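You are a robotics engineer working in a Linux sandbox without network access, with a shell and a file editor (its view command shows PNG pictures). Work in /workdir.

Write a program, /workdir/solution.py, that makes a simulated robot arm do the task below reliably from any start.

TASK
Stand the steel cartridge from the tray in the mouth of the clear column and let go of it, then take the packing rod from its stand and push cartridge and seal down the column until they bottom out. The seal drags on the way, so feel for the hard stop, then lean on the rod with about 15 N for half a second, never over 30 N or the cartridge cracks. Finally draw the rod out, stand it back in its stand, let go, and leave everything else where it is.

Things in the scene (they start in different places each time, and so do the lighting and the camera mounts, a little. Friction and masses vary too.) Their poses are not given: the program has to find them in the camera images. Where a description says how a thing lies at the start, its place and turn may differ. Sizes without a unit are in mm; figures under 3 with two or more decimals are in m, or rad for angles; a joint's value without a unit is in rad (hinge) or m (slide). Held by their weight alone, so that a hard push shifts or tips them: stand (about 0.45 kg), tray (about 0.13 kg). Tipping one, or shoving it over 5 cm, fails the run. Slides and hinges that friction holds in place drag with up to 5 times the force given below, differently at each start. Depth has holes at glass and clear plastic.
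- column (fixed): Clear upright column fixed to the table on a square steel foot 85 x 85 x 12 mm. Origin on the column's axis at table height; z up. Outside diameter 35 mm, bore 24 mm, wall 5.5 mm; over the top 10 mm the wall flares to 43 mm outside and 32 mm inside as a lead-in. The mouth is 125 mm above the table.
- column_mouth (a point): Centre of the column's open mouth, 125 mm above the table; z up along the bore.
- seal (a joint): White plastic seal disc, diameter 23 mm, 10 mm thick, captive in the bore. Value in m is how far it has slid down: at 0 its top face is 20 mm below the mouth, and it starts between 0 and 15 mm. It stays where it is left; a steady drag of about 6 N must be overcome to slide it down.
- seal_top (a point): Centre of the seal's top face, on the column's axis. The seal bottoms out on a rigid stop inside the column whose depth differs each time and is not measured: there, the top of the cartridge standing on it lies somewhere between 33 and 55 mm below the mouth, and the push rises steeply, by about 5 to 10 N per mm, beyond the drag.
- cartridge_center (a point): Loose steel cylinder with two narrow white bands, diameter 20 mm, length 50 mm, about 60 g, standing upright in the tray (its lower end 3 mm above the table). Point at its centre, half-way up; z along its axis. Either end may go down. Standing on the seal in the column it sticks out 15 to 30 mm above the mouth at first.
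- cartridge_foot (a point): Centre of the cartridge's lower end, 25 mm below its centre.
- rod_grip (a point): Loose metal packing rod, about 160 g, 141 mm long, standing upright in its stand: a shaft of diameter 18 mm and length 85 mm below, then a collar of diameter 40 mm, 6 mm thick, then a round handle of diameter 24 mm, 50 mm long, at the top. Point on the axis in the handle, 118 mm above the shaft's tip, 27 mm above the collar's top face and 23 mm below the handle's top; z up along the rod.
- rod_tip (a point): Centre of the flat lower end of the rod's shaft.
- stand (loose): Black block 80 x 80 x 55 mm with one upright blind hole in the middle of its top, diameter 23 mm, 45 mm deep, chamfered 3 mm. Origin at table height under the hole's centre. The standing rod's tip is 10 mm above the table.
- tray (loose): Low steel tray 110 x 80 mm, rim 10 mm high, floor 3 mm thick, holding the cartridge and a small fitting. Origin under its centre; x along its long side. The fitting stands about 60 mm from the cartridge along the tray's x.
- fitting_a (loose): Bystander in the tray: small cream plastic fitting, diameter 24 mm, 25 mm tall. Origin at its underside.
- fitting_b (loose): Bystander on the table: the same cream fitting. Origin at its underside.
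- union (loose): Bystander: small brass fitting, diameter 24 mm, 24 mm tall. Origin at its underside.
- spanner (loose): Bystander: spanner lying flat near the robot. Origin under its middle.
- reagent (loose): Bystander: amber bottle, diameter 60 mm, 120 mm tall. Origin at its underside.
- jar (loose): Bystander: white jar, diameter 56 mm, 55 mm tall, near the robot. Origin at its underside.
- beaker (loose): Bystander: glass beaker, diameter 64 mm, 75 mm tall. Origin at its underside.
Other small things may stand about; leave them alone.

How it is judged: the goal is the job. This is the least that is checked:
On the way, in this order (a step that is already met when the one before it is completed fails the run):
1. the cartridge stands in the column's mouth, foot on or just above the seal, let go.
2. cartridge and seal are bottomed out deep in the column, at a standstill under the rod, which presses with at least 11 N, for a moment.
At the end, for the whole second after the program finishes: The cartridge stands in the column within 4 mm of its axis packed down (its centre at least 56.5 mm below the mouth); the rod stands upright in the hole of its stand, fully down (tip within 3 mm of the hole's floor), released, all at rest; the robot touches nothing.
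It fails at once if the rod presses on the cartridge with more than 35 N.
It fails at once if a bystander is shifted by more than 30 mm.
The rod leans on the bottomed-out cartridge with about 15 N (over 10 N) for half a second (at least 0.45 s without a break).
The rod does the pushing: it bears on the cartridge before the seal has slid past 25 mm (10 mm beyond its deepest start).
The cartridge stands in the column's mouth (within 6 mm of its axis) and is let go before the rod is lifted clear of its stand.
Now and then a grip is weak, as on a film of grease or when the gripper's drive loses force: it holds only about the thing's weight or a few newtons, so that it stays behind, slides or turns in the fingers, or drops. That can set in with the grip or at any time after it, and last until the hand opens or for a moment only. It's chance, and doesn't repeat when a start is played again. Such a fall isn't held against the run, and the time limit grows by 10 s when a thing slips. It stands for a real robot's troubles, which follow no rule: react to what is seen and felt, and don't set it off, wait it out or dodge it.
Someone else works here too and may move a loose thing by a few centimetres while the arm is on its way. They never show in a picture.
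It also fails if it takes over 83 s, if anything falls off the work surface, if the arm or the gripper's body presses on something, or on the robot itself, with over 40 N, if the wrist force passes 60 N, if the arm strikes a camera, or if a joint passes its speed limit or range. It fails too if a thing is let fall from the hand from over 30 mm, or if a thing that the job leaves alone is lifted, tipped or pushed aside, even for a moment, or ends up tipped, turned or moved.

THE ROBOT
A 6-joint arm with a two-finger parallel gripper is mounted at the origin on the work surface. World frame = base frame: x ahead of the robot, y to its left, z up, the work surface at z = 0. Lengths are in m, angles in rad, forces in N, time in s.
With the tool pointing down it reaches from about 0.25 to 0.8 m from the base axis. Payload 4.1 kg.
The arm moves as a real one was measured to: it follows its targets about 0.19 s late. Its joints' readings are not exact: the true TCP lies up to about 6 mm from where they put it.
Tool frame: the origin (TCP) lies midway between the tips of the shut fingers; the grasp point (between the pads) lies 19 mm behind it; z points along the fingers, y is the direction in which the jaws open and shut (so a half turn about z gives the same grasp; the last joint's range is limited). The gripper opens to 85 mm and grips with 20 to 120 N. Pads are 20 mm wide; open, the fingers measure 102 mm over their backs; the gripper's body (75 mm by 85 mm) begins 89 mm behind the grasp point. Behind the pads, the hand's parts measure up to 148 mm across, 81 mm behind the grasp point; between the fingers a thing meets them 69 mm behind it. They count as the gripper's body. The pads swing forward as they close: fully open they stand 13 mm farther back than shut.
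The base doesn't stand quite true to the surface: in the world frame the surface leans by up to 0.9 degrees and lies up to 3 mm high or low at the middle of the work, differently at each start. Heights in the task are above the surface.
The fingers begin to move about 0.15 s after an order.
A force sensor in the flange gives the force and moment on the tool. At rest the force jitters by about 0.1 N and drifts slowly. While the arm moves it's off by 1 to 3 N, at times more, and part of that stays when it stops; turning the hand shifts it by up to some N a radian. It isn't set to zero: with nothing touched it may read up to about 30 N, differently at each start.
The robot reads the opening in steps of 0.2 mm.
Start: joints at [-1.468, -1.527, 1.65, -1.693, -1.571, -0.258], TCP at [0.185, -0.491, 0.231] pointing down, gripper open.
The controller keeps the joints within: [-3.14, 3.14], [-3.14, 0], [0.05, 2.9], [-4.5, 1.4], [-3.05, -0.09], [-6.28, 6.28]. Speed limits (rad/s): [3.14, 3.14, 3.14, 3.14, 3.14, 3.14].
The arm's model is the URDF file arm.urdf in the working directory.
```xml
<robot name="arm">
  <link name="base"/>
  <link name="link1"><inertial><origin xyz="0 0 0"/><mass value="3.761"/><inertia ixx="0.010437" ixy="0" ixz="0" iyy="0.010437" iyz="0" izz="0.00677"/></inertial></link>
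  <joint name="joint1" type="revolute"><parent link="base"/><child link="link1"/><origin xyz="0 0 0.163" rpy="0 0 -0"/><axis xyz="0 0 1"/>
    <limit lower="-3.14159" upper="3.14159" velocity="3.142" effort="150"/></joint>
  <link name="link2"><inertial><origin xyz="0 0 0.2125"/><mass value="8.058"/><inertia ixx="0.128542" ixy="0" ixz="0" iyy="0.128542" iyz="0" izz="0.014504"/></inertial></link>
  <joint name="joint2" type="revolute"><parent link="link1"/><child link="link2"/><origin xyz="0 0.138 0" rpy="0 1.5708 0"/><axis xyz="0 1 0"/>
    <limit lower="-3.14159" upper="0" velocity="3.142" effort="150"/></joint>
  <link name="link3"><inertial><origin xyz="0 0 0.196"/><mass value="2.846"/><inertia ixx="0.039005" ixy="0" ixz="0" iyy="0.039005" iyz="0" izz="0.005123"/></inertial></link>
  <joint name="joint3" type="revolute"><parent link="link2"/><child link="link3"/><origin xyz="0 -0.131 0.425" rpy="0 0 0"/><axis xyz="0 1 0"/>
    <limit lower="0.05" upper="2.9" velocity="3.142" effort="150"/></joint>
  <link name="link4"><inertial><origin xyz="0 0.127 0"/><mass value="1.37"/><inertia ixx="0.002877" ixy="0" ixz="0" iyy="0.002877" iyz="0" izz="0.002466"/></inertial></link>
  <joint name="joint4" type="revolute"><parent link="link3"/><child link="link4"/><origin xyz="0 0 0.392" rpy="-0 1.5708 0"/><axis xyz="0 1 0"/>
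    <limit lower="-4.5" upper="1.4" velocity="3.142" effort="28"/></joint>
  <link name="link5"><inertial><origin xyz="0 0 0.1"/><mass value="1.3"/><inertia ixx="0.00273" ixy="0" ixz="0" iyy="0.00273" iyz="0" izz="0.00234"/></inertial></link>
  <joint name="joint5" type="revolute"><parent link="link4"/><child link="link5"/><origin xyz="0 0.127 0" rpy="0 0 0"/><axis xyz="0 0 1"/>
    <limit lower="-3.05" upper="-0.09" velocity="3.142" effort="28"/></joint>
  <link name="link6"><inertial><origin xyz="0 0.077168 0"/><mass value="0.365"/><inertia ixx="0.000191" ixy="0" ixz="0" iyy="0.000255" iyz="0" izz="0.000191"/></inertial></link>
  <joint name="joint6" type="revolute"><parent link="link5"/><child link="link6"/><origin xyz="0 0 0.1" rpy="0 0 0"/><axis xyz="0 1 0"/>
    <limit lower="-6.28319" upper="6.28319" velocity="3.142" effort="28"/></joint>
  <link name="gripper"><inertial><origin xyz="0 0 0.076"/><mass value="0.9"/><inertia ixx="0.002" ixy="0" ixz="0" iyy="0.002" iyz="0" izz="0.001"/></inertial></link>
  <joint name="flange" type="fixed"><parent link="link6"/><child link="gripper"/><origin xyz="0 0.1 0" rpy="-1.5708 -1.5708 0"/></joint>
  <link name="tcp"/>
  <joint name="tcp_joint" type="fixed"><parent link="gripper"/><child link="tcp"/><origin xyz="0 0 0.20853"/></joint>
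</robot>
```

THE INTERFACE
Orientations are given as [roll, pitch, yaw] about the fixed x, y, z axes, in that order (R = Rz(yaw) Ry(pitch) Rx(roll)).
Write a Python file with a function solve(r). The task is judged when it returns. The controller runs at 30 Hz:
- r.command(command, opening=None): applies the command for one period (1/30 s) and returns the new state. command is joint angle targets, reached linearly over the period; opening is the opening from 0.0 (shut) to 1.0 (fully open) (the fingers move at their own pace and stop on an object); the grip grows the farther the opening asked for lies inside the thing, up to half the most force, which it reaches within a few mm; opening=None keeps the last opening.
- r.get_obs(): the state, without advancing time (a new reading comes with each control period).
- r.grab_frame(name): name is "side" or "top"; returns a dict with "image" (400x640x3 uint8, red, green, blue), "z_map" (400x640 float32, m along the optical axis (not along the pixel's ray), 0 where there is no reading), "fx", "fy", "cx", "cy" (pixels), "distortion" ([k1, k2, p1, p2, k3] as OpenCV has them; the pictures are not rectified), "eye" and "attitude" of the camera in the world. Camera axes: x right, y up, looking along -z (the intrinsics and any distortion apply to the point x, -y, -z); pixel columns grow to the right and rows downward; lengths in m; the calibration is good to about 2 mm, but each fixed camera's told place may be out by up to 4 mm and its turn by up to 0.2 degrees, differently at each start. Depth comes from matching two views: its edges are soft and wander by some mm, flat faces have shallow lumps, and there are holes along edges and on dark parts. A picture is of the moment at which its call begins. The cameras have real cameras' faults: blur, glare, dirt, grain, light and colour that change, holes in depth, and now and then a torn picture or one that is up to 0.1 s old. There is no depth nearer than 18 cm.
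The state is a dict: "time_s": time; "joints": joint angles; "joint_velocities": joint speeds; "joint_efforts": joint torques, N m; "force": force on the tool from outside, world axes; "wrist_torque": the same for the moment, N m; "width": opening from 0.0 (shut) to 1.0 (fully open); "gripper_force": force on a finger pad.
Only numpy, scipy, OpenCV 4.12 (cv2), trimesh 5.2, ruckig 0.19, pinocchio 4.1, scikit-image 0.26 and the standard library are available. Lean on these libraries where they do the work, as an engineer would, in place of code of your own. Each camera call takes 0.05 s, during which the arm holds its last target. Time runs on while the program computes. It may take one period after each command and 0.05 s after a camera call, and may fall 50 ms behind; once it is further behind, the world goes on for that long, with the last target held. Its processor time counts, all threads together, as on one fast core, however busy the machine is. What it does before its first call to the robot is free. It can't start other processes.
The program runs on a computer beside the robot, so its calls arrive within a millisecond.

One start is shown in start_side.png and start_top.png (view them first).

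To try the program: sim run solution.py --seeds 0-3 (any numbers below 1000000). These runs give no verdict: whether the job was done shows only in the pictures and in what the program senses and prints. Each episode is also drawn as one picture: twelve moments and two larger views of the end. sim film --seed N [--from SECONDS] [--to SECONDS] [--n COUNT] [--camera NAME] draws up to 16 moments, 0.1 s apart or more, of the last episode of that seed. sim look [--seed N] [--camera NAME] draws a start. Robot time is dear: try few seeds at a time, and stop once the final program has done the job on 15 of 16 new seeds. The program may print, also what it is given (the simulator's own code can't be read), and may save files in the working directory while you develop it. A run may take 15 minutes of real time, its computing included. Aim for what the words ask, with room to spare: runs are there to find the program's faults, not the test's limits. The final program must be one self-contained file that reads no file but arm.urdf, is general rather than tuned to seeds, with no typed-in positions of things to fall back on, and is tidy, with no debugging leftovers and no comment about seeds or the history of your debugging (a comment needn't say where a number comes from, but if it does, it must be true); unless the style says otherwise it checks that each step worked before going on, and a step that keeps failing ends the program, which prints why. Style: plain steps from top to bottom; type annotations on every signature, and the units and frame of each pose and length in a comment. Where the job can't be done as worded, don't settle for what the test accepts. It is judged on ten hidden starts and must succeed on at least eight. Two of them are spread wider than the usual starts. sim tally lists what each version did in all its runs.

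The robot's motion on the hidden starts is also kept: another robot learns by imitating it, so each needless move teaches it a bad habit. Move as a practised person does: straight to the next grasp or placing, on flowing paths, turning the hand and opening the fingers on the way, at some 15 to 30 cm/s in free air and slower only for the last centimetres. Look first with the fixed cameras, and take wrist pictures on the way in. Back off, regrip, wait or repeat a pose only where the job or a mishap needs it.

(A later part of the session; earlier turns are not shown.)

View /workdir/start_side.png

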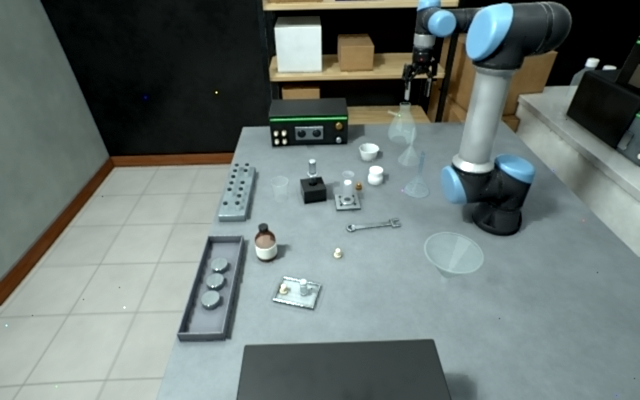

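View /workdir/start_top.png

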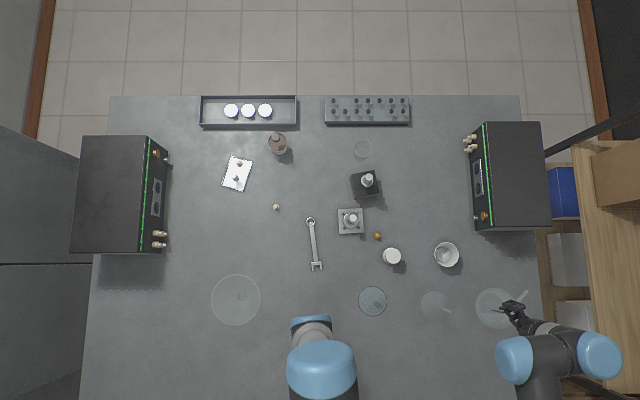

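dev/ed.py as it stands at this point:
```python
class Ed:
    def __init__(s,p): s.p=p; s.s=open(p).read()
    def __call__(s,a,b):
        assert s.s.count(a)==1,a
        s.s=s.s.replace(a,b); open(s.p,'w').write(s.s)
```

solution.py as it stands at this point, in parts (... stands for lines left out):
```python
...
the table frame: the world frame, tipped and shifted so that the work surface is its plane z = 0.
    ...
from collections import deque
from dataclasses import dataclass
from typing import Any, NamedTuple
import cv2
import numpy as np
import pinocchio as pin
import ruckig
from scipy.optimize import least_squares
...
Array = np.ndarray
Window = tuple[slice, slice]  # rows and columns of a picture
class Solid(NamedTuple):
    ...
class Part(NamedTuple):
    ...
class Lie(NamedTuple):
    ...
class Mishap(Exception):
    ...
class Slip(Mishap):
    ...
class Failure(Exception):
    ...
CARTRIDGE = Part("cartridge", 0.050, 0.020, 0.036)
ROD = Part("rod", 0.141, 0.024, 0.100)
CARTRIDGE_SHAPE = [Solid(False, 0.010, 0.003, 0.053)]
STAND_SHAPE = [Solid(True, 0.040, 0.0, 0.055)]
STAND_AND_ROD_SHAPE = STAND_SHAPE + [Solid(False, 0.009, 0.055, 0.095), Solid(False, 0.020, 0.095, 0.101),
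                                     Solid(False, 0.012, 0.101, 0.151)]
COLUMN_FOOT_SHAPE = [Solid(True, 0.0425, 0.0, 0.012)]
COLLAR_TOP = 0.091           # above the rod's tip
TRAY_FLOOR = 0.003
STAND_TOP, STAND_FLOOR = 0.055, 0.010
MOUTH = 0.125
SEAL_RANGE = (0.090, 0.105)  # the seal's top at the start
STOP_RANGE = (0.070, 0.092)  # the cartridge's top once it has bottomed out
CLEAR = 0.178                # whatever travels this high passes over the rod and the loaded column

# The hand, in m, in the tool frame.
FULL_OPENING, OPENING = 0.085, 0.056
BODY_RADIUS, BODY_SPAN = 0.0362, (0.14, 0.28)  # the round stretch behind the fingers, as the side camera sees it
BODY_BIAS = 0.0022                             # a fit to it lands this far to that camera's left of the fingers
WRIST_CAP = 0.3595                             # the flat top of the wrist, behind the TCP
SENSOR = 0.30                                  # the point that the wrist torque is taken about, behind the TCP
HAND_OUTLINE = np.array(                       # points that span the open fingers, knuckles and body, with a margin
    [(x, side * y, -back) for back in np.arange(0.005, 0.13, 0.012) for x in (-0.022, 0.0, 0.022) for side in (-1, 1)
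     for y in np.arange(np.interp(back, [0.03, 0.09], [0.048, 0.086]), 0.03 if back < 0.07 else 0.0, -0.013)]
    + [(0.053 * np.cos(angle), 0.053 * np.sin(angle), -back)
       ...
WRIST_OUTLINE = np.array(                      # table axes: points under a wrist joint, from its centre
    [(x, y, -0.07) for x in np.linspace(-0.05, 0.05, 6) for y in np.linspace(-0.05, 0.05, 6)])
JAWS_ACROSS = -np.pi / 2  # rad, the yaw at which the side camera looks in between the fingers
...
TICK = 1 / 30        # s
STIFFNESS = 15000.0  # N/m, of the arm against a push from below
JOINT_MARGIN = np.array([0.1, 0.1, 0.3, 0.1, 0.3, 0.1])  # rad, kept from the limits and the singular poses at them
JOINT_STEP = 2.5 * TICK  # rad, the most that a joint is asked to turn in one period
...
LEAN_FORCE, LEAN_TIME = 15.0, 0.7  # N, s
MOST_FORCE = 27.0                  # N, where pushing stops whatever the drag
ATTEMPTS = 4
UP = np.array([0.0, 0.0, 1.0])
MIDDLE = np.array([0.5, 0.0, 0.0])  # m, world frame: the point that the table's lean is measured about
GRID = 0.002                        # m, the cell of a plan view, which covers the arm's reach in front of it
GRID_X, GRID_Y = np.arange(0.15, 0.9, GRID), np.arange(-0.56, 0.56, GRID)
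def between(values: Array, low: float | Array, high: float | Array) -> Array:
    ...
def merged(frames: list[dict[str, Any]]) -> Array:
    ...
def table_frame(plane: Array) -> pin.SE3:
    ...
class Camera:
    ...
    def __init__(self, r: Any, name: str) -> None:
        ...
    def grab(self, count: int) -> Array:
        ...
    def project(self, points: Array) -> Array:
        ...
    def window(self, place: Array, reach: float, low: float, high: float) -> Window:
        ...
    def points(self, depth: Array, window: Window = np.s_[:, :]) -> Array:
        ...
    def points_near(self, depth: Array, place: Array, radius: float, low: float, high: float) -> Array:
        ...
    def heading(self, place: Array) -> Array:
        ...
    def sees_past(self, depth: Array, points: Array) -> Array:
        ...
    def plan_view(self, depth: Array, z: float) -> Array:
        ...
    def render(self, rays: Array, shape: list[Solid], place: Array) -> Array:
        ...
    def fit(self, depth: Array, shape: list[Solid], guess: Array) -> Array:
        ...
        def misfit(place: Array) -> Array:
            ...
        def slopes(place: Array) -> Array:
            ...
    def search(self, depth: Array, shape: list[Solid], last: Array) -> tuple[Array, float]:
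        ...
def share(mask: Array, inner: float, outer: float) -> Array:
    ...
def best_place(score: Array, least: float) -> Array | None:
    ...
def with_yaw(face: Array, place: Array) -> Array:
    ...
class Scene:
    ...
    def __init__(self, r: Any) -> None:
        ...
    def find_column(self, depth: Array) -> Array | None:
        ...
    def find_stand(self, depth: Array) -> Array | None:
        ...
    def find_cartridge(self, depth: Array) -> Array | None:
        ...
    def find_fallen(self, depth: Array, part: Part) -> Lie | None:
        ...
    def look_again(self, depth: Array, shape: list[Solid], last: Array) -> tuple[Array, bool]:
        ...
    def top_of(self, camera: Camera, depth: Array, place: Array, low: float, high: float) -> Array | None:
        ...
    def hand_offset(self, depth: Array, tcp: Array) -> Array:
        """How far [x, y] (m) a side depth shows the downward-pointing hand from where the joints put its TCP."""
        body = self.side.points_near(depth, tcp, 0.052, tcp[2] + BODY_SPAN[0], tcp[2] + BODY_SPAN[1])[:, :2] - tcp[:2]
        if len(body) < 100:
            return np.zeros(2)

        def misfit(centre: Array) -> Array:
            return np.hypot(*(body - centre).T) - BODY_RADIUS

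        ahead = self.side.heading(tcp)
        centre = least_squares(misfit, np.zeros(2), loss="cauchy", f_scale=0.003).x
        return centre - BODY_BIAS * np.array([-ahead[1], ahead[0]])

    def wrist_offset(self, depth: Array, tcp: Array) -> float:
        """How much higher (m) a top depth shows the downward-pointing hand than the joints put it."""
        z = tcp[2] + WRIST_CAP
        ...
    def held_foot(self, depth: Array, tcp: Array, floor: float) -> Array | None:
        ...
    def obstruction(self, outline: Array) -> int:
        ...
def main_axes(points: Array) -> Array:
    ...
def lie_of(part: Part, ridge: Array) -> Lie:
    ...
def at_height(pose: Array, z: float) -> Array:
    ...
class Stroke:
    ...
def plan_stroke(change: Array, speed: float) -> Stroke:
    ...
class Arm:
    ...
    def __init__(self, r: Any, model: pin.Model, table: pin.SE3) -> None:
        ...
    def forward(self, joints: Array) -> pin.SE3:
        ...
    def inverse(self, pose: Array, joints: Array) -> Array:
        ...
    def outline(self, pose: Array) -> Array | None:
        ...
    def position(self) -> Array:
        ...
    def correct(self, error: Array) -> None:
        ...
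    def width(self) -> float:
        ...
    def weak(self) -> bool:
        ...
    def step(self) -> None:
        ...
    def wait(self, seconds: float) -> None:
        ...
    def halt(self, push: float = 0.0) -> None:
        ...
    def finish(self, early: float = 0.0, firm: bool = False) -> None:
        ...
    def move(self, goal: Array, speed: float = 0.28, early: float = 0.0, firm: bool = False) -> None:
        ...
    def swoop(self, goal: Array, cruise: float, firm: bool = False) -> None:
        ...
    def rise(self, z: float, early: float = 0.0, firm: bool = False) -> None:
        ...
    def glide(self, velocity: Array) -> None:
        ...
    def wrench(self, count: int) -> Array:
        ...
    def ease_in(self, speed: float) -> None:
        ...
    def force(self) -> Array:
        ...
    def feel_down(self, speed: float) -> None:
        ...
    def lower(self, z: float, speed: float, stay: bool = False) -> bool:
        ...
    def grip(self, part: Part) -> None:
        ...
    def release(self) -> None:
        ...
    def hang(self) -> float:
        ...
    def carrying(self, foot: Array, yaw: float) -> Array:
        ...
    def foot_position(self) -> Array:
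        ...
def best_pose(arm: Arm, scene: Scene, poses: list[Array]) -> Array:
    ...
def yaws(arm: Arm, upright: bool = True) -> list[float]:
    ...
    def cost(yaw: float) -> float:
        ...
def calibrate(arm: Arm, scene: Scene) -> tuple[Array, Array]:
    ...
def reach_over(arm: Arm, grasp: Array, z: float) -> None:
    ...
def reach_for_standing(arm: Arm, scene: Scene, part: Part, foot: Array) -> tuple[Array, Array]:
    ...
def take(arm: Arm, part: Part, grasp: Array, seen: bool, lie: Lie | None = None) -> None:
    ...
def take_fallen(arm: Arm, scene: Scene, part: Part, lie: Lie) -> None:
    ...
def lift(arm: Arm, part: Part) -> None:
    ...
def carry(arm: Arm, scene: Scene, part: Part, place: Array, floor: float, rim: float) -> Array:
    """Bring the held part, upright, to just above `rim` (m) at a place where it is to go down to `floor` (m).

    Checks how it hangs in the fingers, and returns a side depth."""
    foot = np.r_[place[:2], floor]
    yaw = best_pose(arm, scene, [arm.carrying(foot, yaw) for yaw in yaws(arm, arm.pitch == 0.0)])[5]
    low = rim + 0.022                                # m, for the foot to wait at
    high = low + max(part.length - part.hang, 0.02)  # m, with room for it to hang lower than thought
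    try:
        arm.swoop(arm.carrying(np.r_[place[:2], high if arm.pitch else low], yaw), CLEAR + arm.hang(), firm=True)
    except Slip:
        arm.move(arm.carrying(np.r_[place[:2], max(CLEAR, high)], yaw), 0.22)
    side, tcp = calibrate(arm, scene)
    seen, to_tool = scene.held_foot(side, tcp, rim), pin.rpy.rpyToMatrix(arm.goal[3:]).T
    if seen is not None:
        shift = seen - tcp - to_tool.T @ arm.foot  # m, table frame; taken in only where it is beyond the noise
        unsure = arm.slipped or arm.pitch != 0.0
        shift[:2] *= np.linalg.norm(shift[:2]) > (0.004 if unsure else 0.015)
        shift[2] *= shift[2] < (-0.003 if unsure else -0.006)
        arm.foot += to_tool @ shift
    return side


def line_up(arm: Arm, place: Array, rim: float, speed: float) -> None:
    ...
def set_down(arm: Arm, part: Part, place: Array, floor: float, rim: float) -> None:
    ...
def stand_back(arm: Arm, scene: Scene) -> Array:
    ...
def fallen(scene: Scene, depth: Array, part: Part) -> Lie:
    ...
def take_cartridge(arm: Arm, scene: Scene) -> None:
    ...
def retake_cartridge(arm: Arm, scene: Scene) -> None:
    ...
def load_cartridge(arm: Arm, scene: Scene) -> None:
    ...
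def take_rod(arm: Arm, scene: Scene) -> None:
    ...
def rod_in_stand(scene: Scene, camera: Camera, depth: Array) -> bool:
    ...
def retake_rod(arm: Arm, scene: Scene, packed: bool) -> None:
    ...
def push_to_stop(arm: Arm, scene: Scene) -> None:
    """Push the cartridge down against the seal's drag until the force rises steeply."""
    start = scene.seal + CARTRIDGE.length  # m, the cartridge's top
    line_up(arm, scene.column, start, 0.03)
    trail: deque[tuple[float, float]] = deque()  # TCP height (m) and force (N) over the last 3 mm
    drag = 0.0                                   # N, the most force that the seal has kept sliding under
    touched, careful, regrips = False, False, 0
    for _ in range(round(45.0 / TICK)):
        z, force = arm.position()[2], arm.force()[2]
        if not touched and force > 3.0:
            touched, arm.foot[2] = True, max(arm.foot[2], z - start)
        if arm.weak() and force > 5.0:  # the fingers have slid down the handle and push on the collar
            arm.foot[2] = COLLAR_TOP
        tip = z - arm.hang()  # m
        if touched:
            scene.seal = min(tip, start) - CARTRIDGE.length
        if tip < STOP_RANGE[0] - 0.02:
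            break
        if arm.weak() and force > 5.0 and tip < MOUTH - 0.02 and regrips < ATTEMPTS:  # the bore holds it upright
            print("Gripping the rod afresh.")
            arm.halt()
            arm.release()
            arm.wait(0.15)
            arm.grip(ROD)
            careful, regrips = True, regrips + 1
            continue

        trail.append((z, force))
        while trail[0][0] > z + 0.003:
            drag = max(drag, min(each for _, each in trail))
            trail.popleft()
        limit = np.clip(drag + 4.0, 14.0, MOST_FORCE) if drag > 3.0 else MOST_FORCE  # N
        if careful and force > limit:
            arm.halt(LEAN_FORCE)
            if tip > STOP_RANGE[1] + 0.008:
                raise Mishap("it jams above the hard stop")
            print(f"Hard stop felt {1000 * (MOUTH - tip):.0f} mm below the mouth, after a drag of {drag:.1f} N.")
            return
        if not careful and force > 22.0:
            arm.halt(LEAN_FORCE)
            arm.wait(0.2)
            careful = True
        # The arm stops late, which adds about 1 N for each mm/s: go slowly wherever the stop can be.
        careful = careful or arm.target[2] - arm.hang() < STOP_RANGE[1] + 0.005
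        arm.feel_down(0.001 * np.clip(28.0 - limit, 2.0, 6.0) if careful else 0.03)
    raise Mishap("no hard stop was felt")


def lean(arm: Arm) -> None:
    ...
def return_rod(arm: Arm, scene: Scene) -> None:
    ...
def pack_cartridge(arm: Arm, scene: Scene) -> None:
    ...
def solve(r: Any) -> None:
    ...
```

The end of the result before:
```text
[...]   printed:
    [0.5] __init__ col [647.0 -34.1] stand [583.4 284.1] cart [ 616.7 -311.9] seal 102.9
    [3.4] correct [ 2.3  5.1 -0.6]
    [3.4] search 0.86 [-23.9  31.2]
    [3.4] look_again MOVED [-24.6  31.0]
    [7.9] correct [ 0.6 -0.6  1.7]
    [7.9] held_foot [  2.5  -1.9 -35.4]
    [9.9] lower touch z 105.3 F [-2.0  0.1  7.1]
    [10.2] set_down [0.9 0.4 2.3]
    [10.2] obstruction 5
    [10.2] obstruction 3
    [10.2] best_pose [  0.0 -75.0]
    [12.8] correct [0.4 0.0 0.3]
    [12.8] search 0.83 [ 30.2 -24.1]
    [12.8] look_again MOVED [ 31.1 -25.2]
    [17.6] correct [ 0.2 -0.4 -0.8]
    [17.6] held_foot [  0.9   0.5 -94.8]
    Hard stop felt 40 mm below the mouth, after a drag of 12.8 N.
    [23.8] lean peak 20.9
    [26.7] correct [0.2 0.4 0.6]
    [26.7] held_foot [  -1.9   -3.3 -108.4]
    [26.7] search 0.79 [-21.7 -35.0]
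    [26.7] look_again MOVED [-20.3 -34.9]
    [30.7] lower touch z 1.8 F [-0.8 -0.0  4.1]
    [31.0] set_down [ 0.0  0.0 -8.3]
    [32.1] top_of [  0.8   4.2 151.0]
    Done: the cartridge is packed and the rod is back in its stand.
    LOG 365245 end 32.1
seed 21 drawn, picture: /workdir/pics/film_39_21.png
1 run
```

```bash
cd /workdir; cat > dev/p6.py <<'E'
from ed import Ed
rep=Ed('/workdir/solution.py')
rep("BODY_BIAS = 0.0022                             # a fit to it lands this far to that camera's left of the fingers","BODY_BIAS = 0.003                              # a fit to it lands this much farther from the base than the fingertips")
rep('''        ahead = self.side.heading(tcp)
''','')
rep("BODY_BIAS * np.array([-ahead[1], ahead[0]])","BODY_BIAS * tcp[:2] / np.linalg.norm(tcp[:2])")
rep("(-0.003 if unsure else -0.006)","(-0.003 if unsure else -0.010)")
rep('''    touched, careful, regrips = False, False, 0
''','''    longest = arm.hang()                         # m, the most that the tip can be below the TCP
    touched, careful, regrips = False, False, 0
''')
rep('''            touched, arm.foot[2] = True, max(arm.foot[2], z - start)
        if arm.weak() and force > 5.0:  # the fingers have slid down the handle and push on the collar
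            arm.foot[2] = COLLAR_TOP
''','''            touched, longest = True, max(longest, z - start)
            arm.foot[2] = longest
        sliding = arm.weak() and force > 5.0
        if sliding:  # the fingers go down the handle until they push on the collar
            arm.foot[2] = ROD.hang
''')
rep('''        if arm.weak() and force > 5.0 and tip < MOUTH - 0.02 and regrips < ATTEMPTS:  # the bore holds it upright
''','''        if sliding and z - COLLAR_TOP < MOUTH - 0.02 and regrips < ATTEMPTS:  # here the bore holds the rod upright
''')
rep("careful, regrips = True, regrips + 1","regrips += 1")
rep("if tip > STOP_RANGE[1] + 0.008:","if z - longest > STOP_RANGE[1] + 0.008:")
rep("arm.target[2] - arm.hang() < STOP","arm.target[2] - longest < STOP")
rep("Hard stop felt {","Hard stop felt about {")
E
(cd dev; python p6.py); awk 'length>120{print FILENAME": "FNR}' solution.py; sed -n '455,1040p' solution.py
```

```text
        self.target = np.r_[start.translation, pin.rpy.matrixToRpy(start.rotation)]  # pose, as last commanded
        self.target[3] %= 2 * np.pi
        self.goal = self.target.copy()  # pose once all strokes have ended
        self.home = self.target.copy()  # pose that leaves the top camera's view free
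        self.strokes: list[Stroke] = []
        self.opening = FULL_OPENING  # m
        self.zero = np.zeros(6)      # N and N m, world axes: the sensor's reading with nothing touched
        self.held = 0.0              # m, the opening read on gripping; 0 while the hand is empty
        self.foot = np.zeros(3)      # m, tool frame: the foot of the part in the hand
        self.pitch = 0.0             # rad, the pitch at which that part is upright
        self.slipped = False         # whether it may have moved in the fingers

    def forward(self, joints: Array) -> pin.SE3:
        pin.framesForwardKinematics(self.model, self.data, joints)
        return self.table.actInv(self.data.oMf[self.tcp])

    def inverse(self, pose: Array, joints: Array) -> Array:
        """The joint angles for a pose, starting from nearby ones."""
        wanted = pin.SE3(pin.rpy.rpyToMatrix(pose[3:]), pose[:3])
        for _ in range(3):
            error = pin.log6(self.forward(joints).actInv(wanted)).vector
            joints = joints + np.linalg.solve(pin.computeFrameJacobian(self.model, self.data, joints, self.tcp), error)
        return joints

    def outline(self, pose: Array) -> Array | None:
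        """Points (m, table frame) around the hand and wrist at a pose; None if the way there nears a joint limit."""
        joints = self.joints
        low = np.minimum(self.model.lowerPositionLimit + JOINT_MARGIN, joints - 0.01)   # rad
        high = np.maximum(self.model.upperPositionLimit - JOINT_MARGIN, joints + 0.01)  # rad
        for waypoint in np.linspace(self.target, pose, 16):
            joints = self.inverse(waypoint, joints)
            if not np.all(between(joints, low, high)):
                return None
        hand = self.forward(joints)
        wrist = [self.table.actInv(self.data.oMi[joint]).translation + WRIST_OUTLINE for joint in (4, 5, 6)]
        return np.vstack([hand.translation + HAND_OUTLINE @ hand.rotation.T, *wrist])

    def position(self) -> Array:
        """Where the TCP is now (m, table frame)."""
        return self.forward(np.array(self.r.get_obs()["joints"])).translation

    def correct(self, error: Array) -> None:
        """Take in that the TCP truly lies `error` (m, table frame) from where it was thought to be."""
        self.table.translation -= self.table.rotation @ error
        self.target[:3] += error
        self.goal[:3] += error

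    def width(self) -> float:
        """The opening as read (m). The fingers flex, so it reads up to 5 mm under the size of a gripped part."""
        return self.readings[-1]["width"] * FULL_OPENING

    def weak(self) -> bool:
        return self.readings[-1]["gripper_force"] < 35.0

    def step(self) -> None:
        """Run one control period, and watch the grip."""
        for stroke in self.strokes:
            stroke.time = min(stroke.time + TICK, stroke.profile.duration)
            done = stroke.profile.at_time(stroke.time)[0][0]
            self.target += (done - stroke.done) * stroke.change
            stroke.done = done
        self.strokes = [stroke for stroke in self.strokes if stroke.time < stroke.profile.duration]
        turn = self.inverse(self.target, self.joints) - self.joints
        self.joints = np.clip(self.joints + turn * JOINT_STEP / max(abs(turn).max(), JOINT_STEP),
                              self.model.lowerPositionLimit + 0.05, self.model.upperPositionLimit - 0.05)
        self.readings.append(self.r.command(self.joints, self.opening / FULL_OPENING))
        if self.held and self.width() < self.held - 0.007:
            self.halt()
            self.held, self.opening = 0.0, OPENING
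            raise Mishap("it has slipped out of the fingers")
        if self.held and (self.weak() or abs(self.width() - self.held) > 0.0007):
            self.slipped = True

    def wait(self, seconds: float) -> None:
        for _ in range(round(seconds / TICK)):
            self.step()

    def halt(self, push: float = 0.0) -> None:
        """Stop at the present height, pressing down with about `push` (N) if something is in the way."""
        self.strokes = []
        self.target[2] = self.position()[2] - push / STIFFNESS
        self.goal = self.target.copy()

    def finish(self, early: float = 0.0, firm: bool = False) -> None:
        """Go on until `early` (s) before the strokes end. With `firm`, a slip interrupts."""
        while any(stroke.profile.duration - stroke.time > early for stroke in self.strokes):
            self.step()
            jolt = self.readings[-1]["force"] - self.readings[0]["force"]  # N, world axes
            if max(np.linalg.norm(jolt[:2]), jolt[2]) > 22.0:
                self.halt()
                self.wait(0.3)
                raise Mishap("the hand bumped into something")
            if firm and self.slipped:
                raise Slip("the grip has given way")

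    def move(self, goal: Array, speed: float = 0.28, early: float = 0.0, firm: bool = False) -> None:
        """Add a stroke to a pose, at a top speed in m/s, and follow it as `finish` does."""
        self.strokes.append(plan_stroke(goal - self.goal, speed))
        self.goal = goal.copy()
        self.finish(early, firm)

    def swoop(self, goal: Array, cruise: float, firm: bool = False) -> None:
        """Go across at a TCP height (m) and curve down to a pose. The last stretch is straight down."""
        over = at_height(goal, cruise)
        self.move(over, early=np.clip(plan_stroke(goal - over, 0.22).profile.duration - 0.25, 0.0, 0.55), firm=firm)
        self.move(goal, 0.22)

    def rise(self, z: float, early: float = 0.0, firm: bool = False) -> None:
        """Go straight up to a TCP height (m), unless the hand is that high already."""
        if self.goal[2] < z:
            self.move(at_height(self.goal, z), 0.22, early, firm)

    def glide(self, velocity: Array) -> None:
        """Move for one period at a velocity (m/s, table frame)."""
        self.target[:3] += velocity * TICK
        self.goal[:3] += velocity * TICK
        self.step()

    def wrench(self, count: int) -> Array:
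        return np.mean([np.r_[state["force"], state["wrist_torque"]] for state in self.readings][-count:], axis=0)

    def ease_in(self, speed: float) -> None:
        """Start down at a steady speed (m/s) through free air, and zero the force sensor on the way."""
        for _ in range(7):
            self.glide(-speed * UP)
        self.zero = self.wrench(4)

    def force(self) -> Array:
        """The force (N) on the held part's foot. Across the tool it is taken from the torque, which is quieter."""
        force, torque = np.split(self.wrench(2) - self.zero, 2)
        lever = pin.rpy.rpyToMatrix(self.target[3:]) @ (self.foot + [0.0, 0.0, SENSOR])  # m, world axes
        return (np.cross(torque, lever) + lever * (lever @ force)) / (lever @ lever)

    def feel_down(self, speed: float) -> None:
        """Go down for one period at up to `speed` (m/s), slowing and giving way when pushed from the side."""
        force = self.force()
        side = max(np.linalg.norm(force[:2]), 1e-6)
        excess = max(side - 0.6 - 0.2 * max(force[2], 0.0), 0.0)  # N, beyond noise and friction
        self.glide(np.r_[force[:2] / side * min(0.004 * excess, 0.010), -speed * max(1 - excess / 1.5, 0.15)])

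    def lower(self, z: float, speed: float, stay: bool = False) -> bool:
        """Feel the way down to a TCP height (m) at a speed (m/s). True if something was met on the way.

        With `stay`, this lasts until the lagging arm has arrived; otherwise the next move takes over in motion."""
        for _ in range(round(15.0 / TICK)):
            force, left = self.force(), self.target[2] - z
            if force[2] > 3.0 + min(np.linalg.norm(force[:2]), 5.0):
                self.halt()
                return True
            if left < 0.0002 and (not stay or self.position()[2] < z + 0.001):
                return False
            self.feel_down(np.clip(left / TICK, 0.0, speed))
        raise Failure("the arm does not get down")

    def grip(self, part: Part) -> None:
        """Close the fingers and check that they hold the part."""
        self.opening = 0.0
        self.wait(0.3)
        for _ in range(30):
            self.step()
            if abs(self.readings[-3]["width"] - self.readings[-1]["width"]) < 0.004:
                break
        if not part.diameter - 0.009 < self.width() < part.diameter + 0.004:
            self.release()
            raise Mishap(f"the fingers missed the {part.name}")
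        self.held, self.slipped = self.width(), self.weak()

    def release(self) -> None:
        self.held, self.opening = 0.0, OPENING
        self.wait(0.3)

    def hang(self) -> float:
        """How far (m) the held part's foot is below the TCP when the part is upright."""
        return -(pin.rpy.rpyToMatrix(np.pi, self.pitch, 0.0) @ self.foot)[2]

    def carrying(self, foot: Array, yaw: float) -> Array:
        """The pose that holds the part upright with its foot at a point (m, table frame)."""
        attitude = np.array([np.pi, self.pitch, yaw])
        return np.r_[foot - pin.rpy.rpyToMatrix(attitude) @ self.foot, attitude]

    def foot_position(self) -> Array:
        """Where the held part's foot is now (m, table frame)."""
        return self.position() + pin.rpy.rpyToMatrix(self.target[3:]) @ self.foot


# ---------------------------------------------------------------------------------------------------- handling

def best_pose(arm: Arm, scene: Scene, poses: list[Array]) -> Array:
    """The first of the poses that is in reach and leaves the hand room, or else the least cramped one."""
    best, least = None, 12  # outline points
    for pose in poses:
        outline = arm.outline(pose)
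        if outline is not None and (blocked := scene.obstruction(outline)) < least:
            best, least = pose, blocked
            if blocked <= 2:
                break
    if best is None:
        raise Failure("the hand has no room or no reach there")
    return best


def yaws(arm: Arm, upright: bool = True) -> list[float]:
    """The yaws (rad) to choose from: first those that need little turning and show an upright hand's jaws."""
    def cost(yaw: float) -> float:
        return upright * abs(np.sin(yaw - JAWS_ACROSS)) + 0.3 * abs(yaw - arm.goal[5])

    return sorted(JAWS_ACROSS + np.radians(np.arange(-180, 180, 15)), key=cost)


def calibrate(arm: Arm, scene: Scene) -> tuple[Array, Array]:
    """Look at the arriving hand and correct the arm by what is seen.

    Returns the side depth, and where the TCP was (m, table frame) when that was taken."""
    for _ in range(12):
        if np.linalg.norm(arm.position()[:2] - arm.target[:2]) < 0.002:
            break
        arm.step()
    before = arm.position()
    side = scene.side.grab(2)
    after = arm.position()
    tcp, error = 0.7 * before + 0.3 * after, np.zeros(3)  # each picture is of the start of its call
    if abs(arm.goal[4]) < 0.01:
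        top = scene.top.grab(1)
        error = np.r_[scene.hand_offset(side, tcp), scene.wrist_offset(top, after)]
        arm.correct(error)
    return side, tcp + error


def reach_over(arm: Arm, grasp: Array, z: float) -> None:
    """Take the opening hand over the things, to the height `z` (m) above a grasp pose."""
    cruise = max(CLEAR + 0.012, z)  # m
    arm.opening = OPENING
    arm.rise(cruise, early=0.4)
    arm.swoop(at_height(grasp, z), cruise)


def reach_for_standing(arm: Arm, scene: Scene, part: Part, foot: Array) -> tuple[Array, Array]:
    """Bring the hand to just above a part standing on `foot` (m, table frame). Returns the grasp and a side depth."""
    grasp = best_pose(arm, scene, [np.r_[foot + part.hang * UP, np.pi, 0.0, yaw] for yaw in yaws(arm)])
    reach_over(arm, grasp, foot[2] + part.length + 0.028)
    return grasp, calibrate(arm, scene)[0]


def take(arm: Arm, part: Part, grasp: Array, seen: bool, lie: Lie | None = None) -> None:
    """Go down to a grasp pose and grip. The way down is felt unless the part has just been seen."""
    above = at_height(grasp, arm.goal[2])
    arm.move(above, early=0.3 if np.linalg.norm(above - arm.goal) < 0.012 else 0.15)
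    arm.foot, arm.pitch = np.zeros(3), 0.0
    if seen:
        arm.move(grasp, 0.15)
    else:
        arm.finish()
        arm.ease_in(0.03)
        if arm.lower(grasp[2] + 0.004, 0.03) or arm.lower(grasp[2], 0.01, stay=True):
            if arm.goal[2] > grasp[2] + 0.006:
                raise Mishap(f"a finger met something beside the {part.name}")
    arm.grip(part)
    if lie is None:
        arm.foot = np.array([0.0, 0.0, part.hang])
    else:
        to_tool = pin.rpy.rpyToMatrix(grasp[3:]).T
        arm.foot, axis = to_tool @ (lie.foot - arm.position()), to_tool @ lie.axis
        arm.foot[1], arm.pitch = 0.0, -np.arctan2(axis[0], -axis[2])


def take_fallen(arm: Arm, scene: Scene, part: Part, lie: Lie) -> None:
    """Grip a lying part with the hand slanted towards its foot, so that tipping the hand stands it upright."""
    ends = [lie] + ([Lie(lie.foot + part.length * lie.axis, -lie.axis)] if part is CARTRIDGE else [])
    along = part.hang if part is CARTRIDGE else part.hang + 0.008  # m: slanted pads need room beside the collar
    options = []
    for end in ends:
        yaw = JAWS_ACROSS + (np.arctan2(-end.axis[1], -end.axis[0]) - JAWS_ACROSS + np.pi) % (2 * np.pi) - np.pi
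        turn = np.arccos(end.axis[2])  # rad, to stand it up; best shared equally between picking and placing
        for slant in np.radians([0, 15, 25, 35, 45, 55]):
            pose = np.r_[end.foot + along * end.axis + 0.001 * UP, np.pi, -slant, yaw]
            options.append((abs(slant - turn / 2) + 0.1 * abs(yaw - arm.goal[5]), pose, end))
    options.sort(key=lambda option: option[0])
    grasp = best_pose(arm, scene, [pose for _, pose, _ in options])
    reach_over(arm, grasp, grasp[2] + 0.04)
    take(arm, part, grasp, False, next(end for _, pose, end in options if pose is grasp))


def lift(arm: Arm, part: Part) -> None:
    """Lift the held part clear of everything. If the grip gives way, set the part back and grip it afresh."""
    start = arm.goal[2]  # m
    for _ in range(ATTEMPTS):
        try:
            arm.rise(CLEAR + arm.hang(), early=0.5, firm=True)
            return
        except Slip:
            arm.halt()
        arm.wait(0.1)
        if arm.position()[2] > start + 0.002:
            arm.ease_in(0.0)
            if arm.lower(start, 0.02, stay=True) and arm.goal[2] > start + 0.035:
                arm.rise(CLEAR + arm.hang(), early=0.5)  # it will not go back, and would topple if let go here
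                return
        print(f"Gripping the {part.name} afresh.")
        arm.release()
        arm.move(at_height(arm.goal, start), 0.1)
        arm.grip(part)
    raise Failure(f"the grip on the {part.name} keeps giving way")


def carry(arm: Arm, scene: Scene, part: Part, place: Array, floor: float, rim: float) -> Array:
    """Bring the held part, upright, to just above `rim` (m) at a place where it is to go down to `floor` (m).

    Checks how it hangs in the fingers, and returns a side depth."""
    foot = np.r_[place[:2], floor]
    yaw = best_pose(arm, scene, [arm.carrying(foot, yaw) for yaw in yaws(arm, arm.pitch == 0.0)])[5]
    low = rim + 0.022                                # m, for the foot to wait at
    high = low + max(part.length - part.hang, 0.02)  # m, with room for it to hang lower than thought
    try:
        arm.swoop(arm.carrying(np.r_[place[:2], high if arm.pitch else low], yaw), CLEAR + arm.hang(), firm=True)
    except Slip:
        arm.move(arm.carrying(np.r_[place[:2], max(CLEAR, high)], yaw), 0.22)
    side, tcp = calibrate(arm, scene)
    seen, to_tool = scene.held_foot(side, tcp, rim), pin.rpy.rpyToMatrix(arm.goal[3:]).T
    if seen is not None:
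        shift = seen - tcp - to_tool.T @ arm.foot  # m, table frame; taken in only where it is beyond the noise
        unsure = arm.slipped or arm.pitch != 0.0
        shift[:2] *= np.linalg.norm(shift[:2]) > (0.004 if unsure else 0.015)
        shift[2] *= shift[2] < (-0.003 if unsure else -0.010)
        arm.foot += to_tool @ shift
    return side


def line_up(arm: Arm, place: Array, rim: float, speed: float) -> None:
    """Bring the held part's foot over a place, just above `rim` (m), and start it down at a speed (m/s)."""
    goal = arm.carrying(np.r_[place[:2], rim + 0.016], arm.goal[5])
    arm.move(goal, 0.15, early=0.3 if np.linalg.norm(goal - arm.goal) < 0.015 else 0.0)
    arm.ease_in(speed)


def set_down(arm: Arm, part: Part, place: Array, floor: float, rim: float) -> None:
    """Feel the held part into the hole at a place, from its `rim` to its `floor` (heights in m), and let go."""
    line_up(arm, place, rim, 0.025)
    centre, hang = arm.goal[:2].copy(), arm.hang()
    for aside in 0.001 * np.array([(0, 5), (0, -5), (5, 0), (-5, 0), (6, 6), (6, -6), (-6, -6), (-6, 6), (0, 0)]):
        if not arm.lower(rim - 0.011 + hang, 0.025):
            break
        # Caught at the rim: follow the lead-in if it pushes to one side, otherwise try a little aside.
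        force = arm.force()
        side = np.linalg.norm(force[:2])
        xy = arm.goal[:2] + 0.0025 * force[:2] / side if side > 0.35 * force[2] else centre + aside
        arm.move(at_height(arm.goal, arm.goal[2] + 0.003), early=0.1)
        arm.move(np.r_[xy, arm.goal[2:]])
    else:
        raise Mishap("it does not go into the hole")
    floor = max(floor, rim + 0.02 * abs(np.sin(arm.pitch)) - hang)  # slanted fingers may meet the rim first
    if not arm.lower(floor + 0.005 + hang, 0.04):
        arm.lower(floor - 0.012 + min(hang, part.hang), 0.010, stay=True)
    if arm.foot_position()[2] > floor + 0.010:
        raise Mishap("it sticks before it is down")
    arm.release()


def stand_back(arm: Arm, scene: Scene) -> Array:
    """Take the arm out of the way and survey the table. Returns the top depth."""
    arm.move(arm.home)
    arm.wait(0.2)
    scene.side.survey, scene.top.survey = scene.side.grab(2), scene.top.grab(3)
    return scene.top.survey


def fallen(scene: Scene, depth: Array, part: Part) -> Lie:
    """How a fallen part lies once it has stopped rolling, starting from a top depth."""
    lie = scene.find_fallen(depth, part)
    for _ in range(20):
        last, lie = lie, scene.find_fallen(scene.top.grab(6), part)
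        if last is None and lie is None:
            raise Failure(f"the {part.name} has fallen where the top camera does not show it")
        if last is not None and lie is not None:
            middles = [each.foot + each.axis * part.length / 2 for each in (last, lie)]
            if np.linalg.norm(middles[0] - middles[1]) < 0.002:
                return lie
    raise Failure(f"the fallen {part.name} does not come to rest")


# ---------------------------------------------------------------------------------------------------- the job

def take_cartridge(arm: Arm, scene: Scene) -> None:
    grasp, side = reach_for_standing(arm, scene, CARTRIDGE, np.r_[scene.cartridge, TRAY_FLOOR])
    scene.cartridge, seen = scene.look_again(side, CARTRIDGE_SHAPE, scene.cartridge)
    if not seen and scene.side.sees_past(side, np.array([[*scene.cartridge, z] for z in (0.03, 0.04)])).all():
        raise Mishap("it is no longer where it stood")
    take(arm, CARTRIDGE, np.r_[scene.cartridge, grasp[2:]], seen)


def retake_cartridge(arm: Arm, scene: Scene) -> None:
    """After a mishap, find the cartridge and grip it again, unless it has ended up in the column."""
    arm.rise(CLEAR + 0.012)
    arm.wait(0.2)
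    side, protruding = scene.side.grab(2), (MOUTH + 0.004, SEAL_RANGE[1] + CARTRIDGE.length + 0.008)
    if scene.top_of(scene.side, side, scene.column, *protruding) is not None:
        return
    place, seen = scene.look_again(side, CARTRIDGE_SHAPE, scene.cartridge)
    if not seen:
        top = stand_back(arm, scene)
        if scene.top_of(scene.top, top, scene.column, MOUTH - 0.005, protruding[1]) is not None:
            return
        place = scene.find_cartridge(top)
        if place is None:
            take_fallen(arm, scene, CARTRIDGE, fallen(scene, top, CARTRIDGE))
            return
    scene.cartridge = place
    take_cartridge(arm, scene)


def load_cartridge(arm: Arm, scene: Scene) -> None:
    """Stand the cartridge on the seal and let go of it."""
    for attempt in range(ATTEMPTS):
        try:
            if attempt == 0:
                take_cartridge(arm, scene)
            elif not arm.held:
                retake_cartridge(arm, scene)
            if arm.held:
                lift(arm, CARTRIDGE)
                carry(arm, scene, CARTRIDGE, scene.column, scene.seal, MOUTH)
                set_down(arm, CARTRIDGE, scene.column, scene.seal, MOUTH)
                if not arm.slipped and arm.pitch == 0.0:
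                    scene.column[:2] = arm.foot_position()[:2]
            return
        except Mishap as mishap:
            print(f"Cartridge: {mishap}.")
    raise Failure("the cartridge could not be stood in the column")


def take_rod(arm: Arm, scene: Scene) -> None:
    grasp, side = reach_for_standing(arm, scene, ROD, np.r_[scene.stand[:2], STAND_FLOOR])
    scene.stand, seen = scene.look_again(side, STAND_AND_ROD_SHAPE, scene.stand)
    take(arm, ROD, np.r_[scene.stand[:2], grasp[2:]], seen)


def rod_in_stand(scene: Scene, camera: Camera, depth: Array) -> bool:
    """Whether a depth shows the rod's top where it is when the rod is fully down in its stand."""
    z = STAND_FLOOR + ROD.length
    top = scene.top_of(camera, depth, scene.stand, z - 0.025, z + 0.02)
    return top is not None and abs(top[2] - z) < 0.008


def retake_rod(arm: Arm, scene: Scene, packed: bool) -> None:
    """After a mishap, find the rod and grip it again, unless the packing is done and it is back in its stand."""
    highest = scene.seal + CARTRIDGE.length + ROD.length  # m, its top if it stands on the cartridge
    over_column = np.linalg.norm(arm.goal[:2] - scene.column[:2]) < 0.06
    arm.rise(highest + 0.03 if over_column else CLEAR + 0.012)
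    arm.wait(0.2)
    for camera in (scene.side, scene.top):
        depth = camera.grab(2) if camera is scene.side else stand_back(arm, scene)
        if camera is scene.top and (stand := scene.find_stand(depth)) is not None:
            scene.stand = stand
        if rod_in_stand(scene, camera, depth):
            if not packed:
                take_rod(arm, scene)
            return
        top = scene.top_of(camera, depth, scene.column, STOP_RANGE[0] + ROD.length - 0.02, highest + 0.015)
        if top is not None and (over_column or camera is scene.top):
            grasp, _ = reach_for_standing(arm, scene, ROD, top - ROD.length * UP)
            take(arm, ROD, grasp, False)
            return
    take_fallen(arm, scene, ROD, fallen(scene, depth, ROD))


def push_to_stop(arm: Arm, scene: Scene) -> None:
    """Push the cartridge down against the seal's drag until the force rises steeply."""
    start = scene.seal + CARTRIDGE.length  # m, the cartridge's top
    line_up(arm, scene.column, start, 0.03)
    trail: deque[tuple[float, float]] = deque()  # TCP height (m) and force (N) over the last 3 mm
    drag = 0.0                                   # N, the most force that the seal has kept sliding under
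    longest = arm.hang()                         # m, the most that the tip can be below the TCP
    touched, careful, regrips = False, False, 0
    for _ in range(round(45.0 / TICK)):
        z, force = arm.position()[2], arm.force()[2]
        if not touched and force > 3.0:
            touched, longest = True, max(longest, z - start)
            arm.foot[2] = longest
        sliding = arm.weak() and force > 5.0
        if sliding:  # the fingers go down the handle until they push on the collar
            arm.foot[2] = ROD.hang
        tip = z - arm.hang()  # m
        if touched:
            scene.seal = min(tip, start) - CARTRIDGE.length
        if tip < STOP_RANGE[0] - 0.02:
            break
        if sliding and z - COLLAR_TOP < MOUTH - 0.02 and regrips < ATTEMPTS:  # here the bore holds the rod upright
            print("Gripping the rod afresh.")
            arm.halt()
            arm.release()
            arm.wait(0.15)
            arm.grip(ROD)
            regrips += 1
            continue

        trail.append((z, force))
        while trail[0][0] > z + 0.003:
            drag = max(drag, min(each for _, each in trail))
            trail.popleft()
        limit = np.clip(drag + 4.0, 14.0, MOST_FORCE) if drag > 3.0 else MOST_FORCE  # N
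        if careful and force > limit:
            arm.halt(LEAN_FORCE)
            if z - longest > STOP_RANGE[1] + 0.008:
                raise Mishap("it jams above the hard stop")
            print(f"Hard stop felt about {1000 * (MOUTH - tip):.0f} mm below the mouth, after a drag of {drag:.1f} N.")
            return
        if not careful and force > 22.0:
            arm.halt(LEAN_FORCE)
            arm.wait(0.2)
            careful = True
        # The arm stops late, which adds about 1 N for each mm/s: go slowly wherever the stop can be.
        careful = careful or arm.target[2] - longest < STOP_RANGE[1] + 0.005
        arm.feel_down(0.001 * np.clip(28.0 - limit, 2.0, 6.0) if careful else 0.03)
    raise Mishap("no hard stop was felt")


def lean(arm: Arm) -> None:
    """Hold LEAN_FORCE until the rod has stood still under it for LEAN_TIME."""
    heights: deque[float] = deque(maxlen=round(LEAN_TIME / TICK))  # m, of the TCP while the force has been right
    for _ in range(round(8.0 / TICK)):
        excess = arm.force()[2] - LEAN_FORCE  # N
        if abs(excess) < 2.5:
            heights.append(arm.position()[2])
        else:
            heights.clear()
        if len(heights) == heights.maxlen and np.ptp(heights) < 0.0003:
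            return
        arm.glide(UP * excess * 2.5 / STIFFNESS)
    raise Mishap("it does not come to a standstill under the lean")


def return_rod(arm: Arm, scene: Scene) -> None:
    """Stand the lifted rod in its stand, let go, and check from above it that it stays there."""
    side = carry(arm, scene, ROD, scene.stand, STAND_FLOOR, STAND_TOP)
    scene.stand, _ = scene.look_again(side, STAND_SHAPE, scene.stand)
    set_down(arm, ROD, scene.stand, STAND_FLOOR, STAND_TOP)
    arm.rise(CLEAR + 0.012)
    arm.wait(0.1)
    if not rod_in_stand(scene, scene.side, scene.side.grab(2)):
        raise Mishap("it is not seen standing in its stand")


def pack_cartridge(arm: Arm, scene: Scene) -> None:
    """Take the rod, pack the cartridge down with it, and put it back."""
    packed = False
    for attempt in range(ATTEMPTS + 1):
        try:
            if attempt == 0:
                take_rod(arm, scene)
            elif not arm.held:
                retake_rod(arm, scene, packed)
            if not arm.held:
                return
            lift(arm, ROD)
            if not packed and arm.pitch != 0.0:  # picked up slanted after a fall: grip it properly first
                return_rod(arm, scene)
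                take_rod(arm, scene)
                lift(arm, ROD)
            if not packed:
                top = scene.seal + CARTRIDGE.length  # m
                carry(arm, scene, ROD, scene.column, STOP_RANGE[0], max(top, MOUTH))
                push_to_stop(arm, scene)
                lean(arm)
                packed = True
                arm.held, arm.slipped = arm.width(), arm.weak()
                lift(arm, ROD)
            return_rod(arm, scene)
            return
        except Mishap as mishap:
            print(f"Rod: {mishap}.")
    raise Failure("the rod could not be put back" if packed else "the cartridge could not be packed down")


def solve(r: Any) -> None:
    model = pin.buildModelFromUrdf("arm.urdf")
    try:
        scene = Scene(r)
        arm = Arm(r, model, scene.table)
        load_cartridge(arm, scene)
        pack_cartridge(arm, scene)
        print("Done: the cartridge is packed and the rod is back in its stand.")
    except Failure as failure:
        print(f"Stopped: {failure}.")
```

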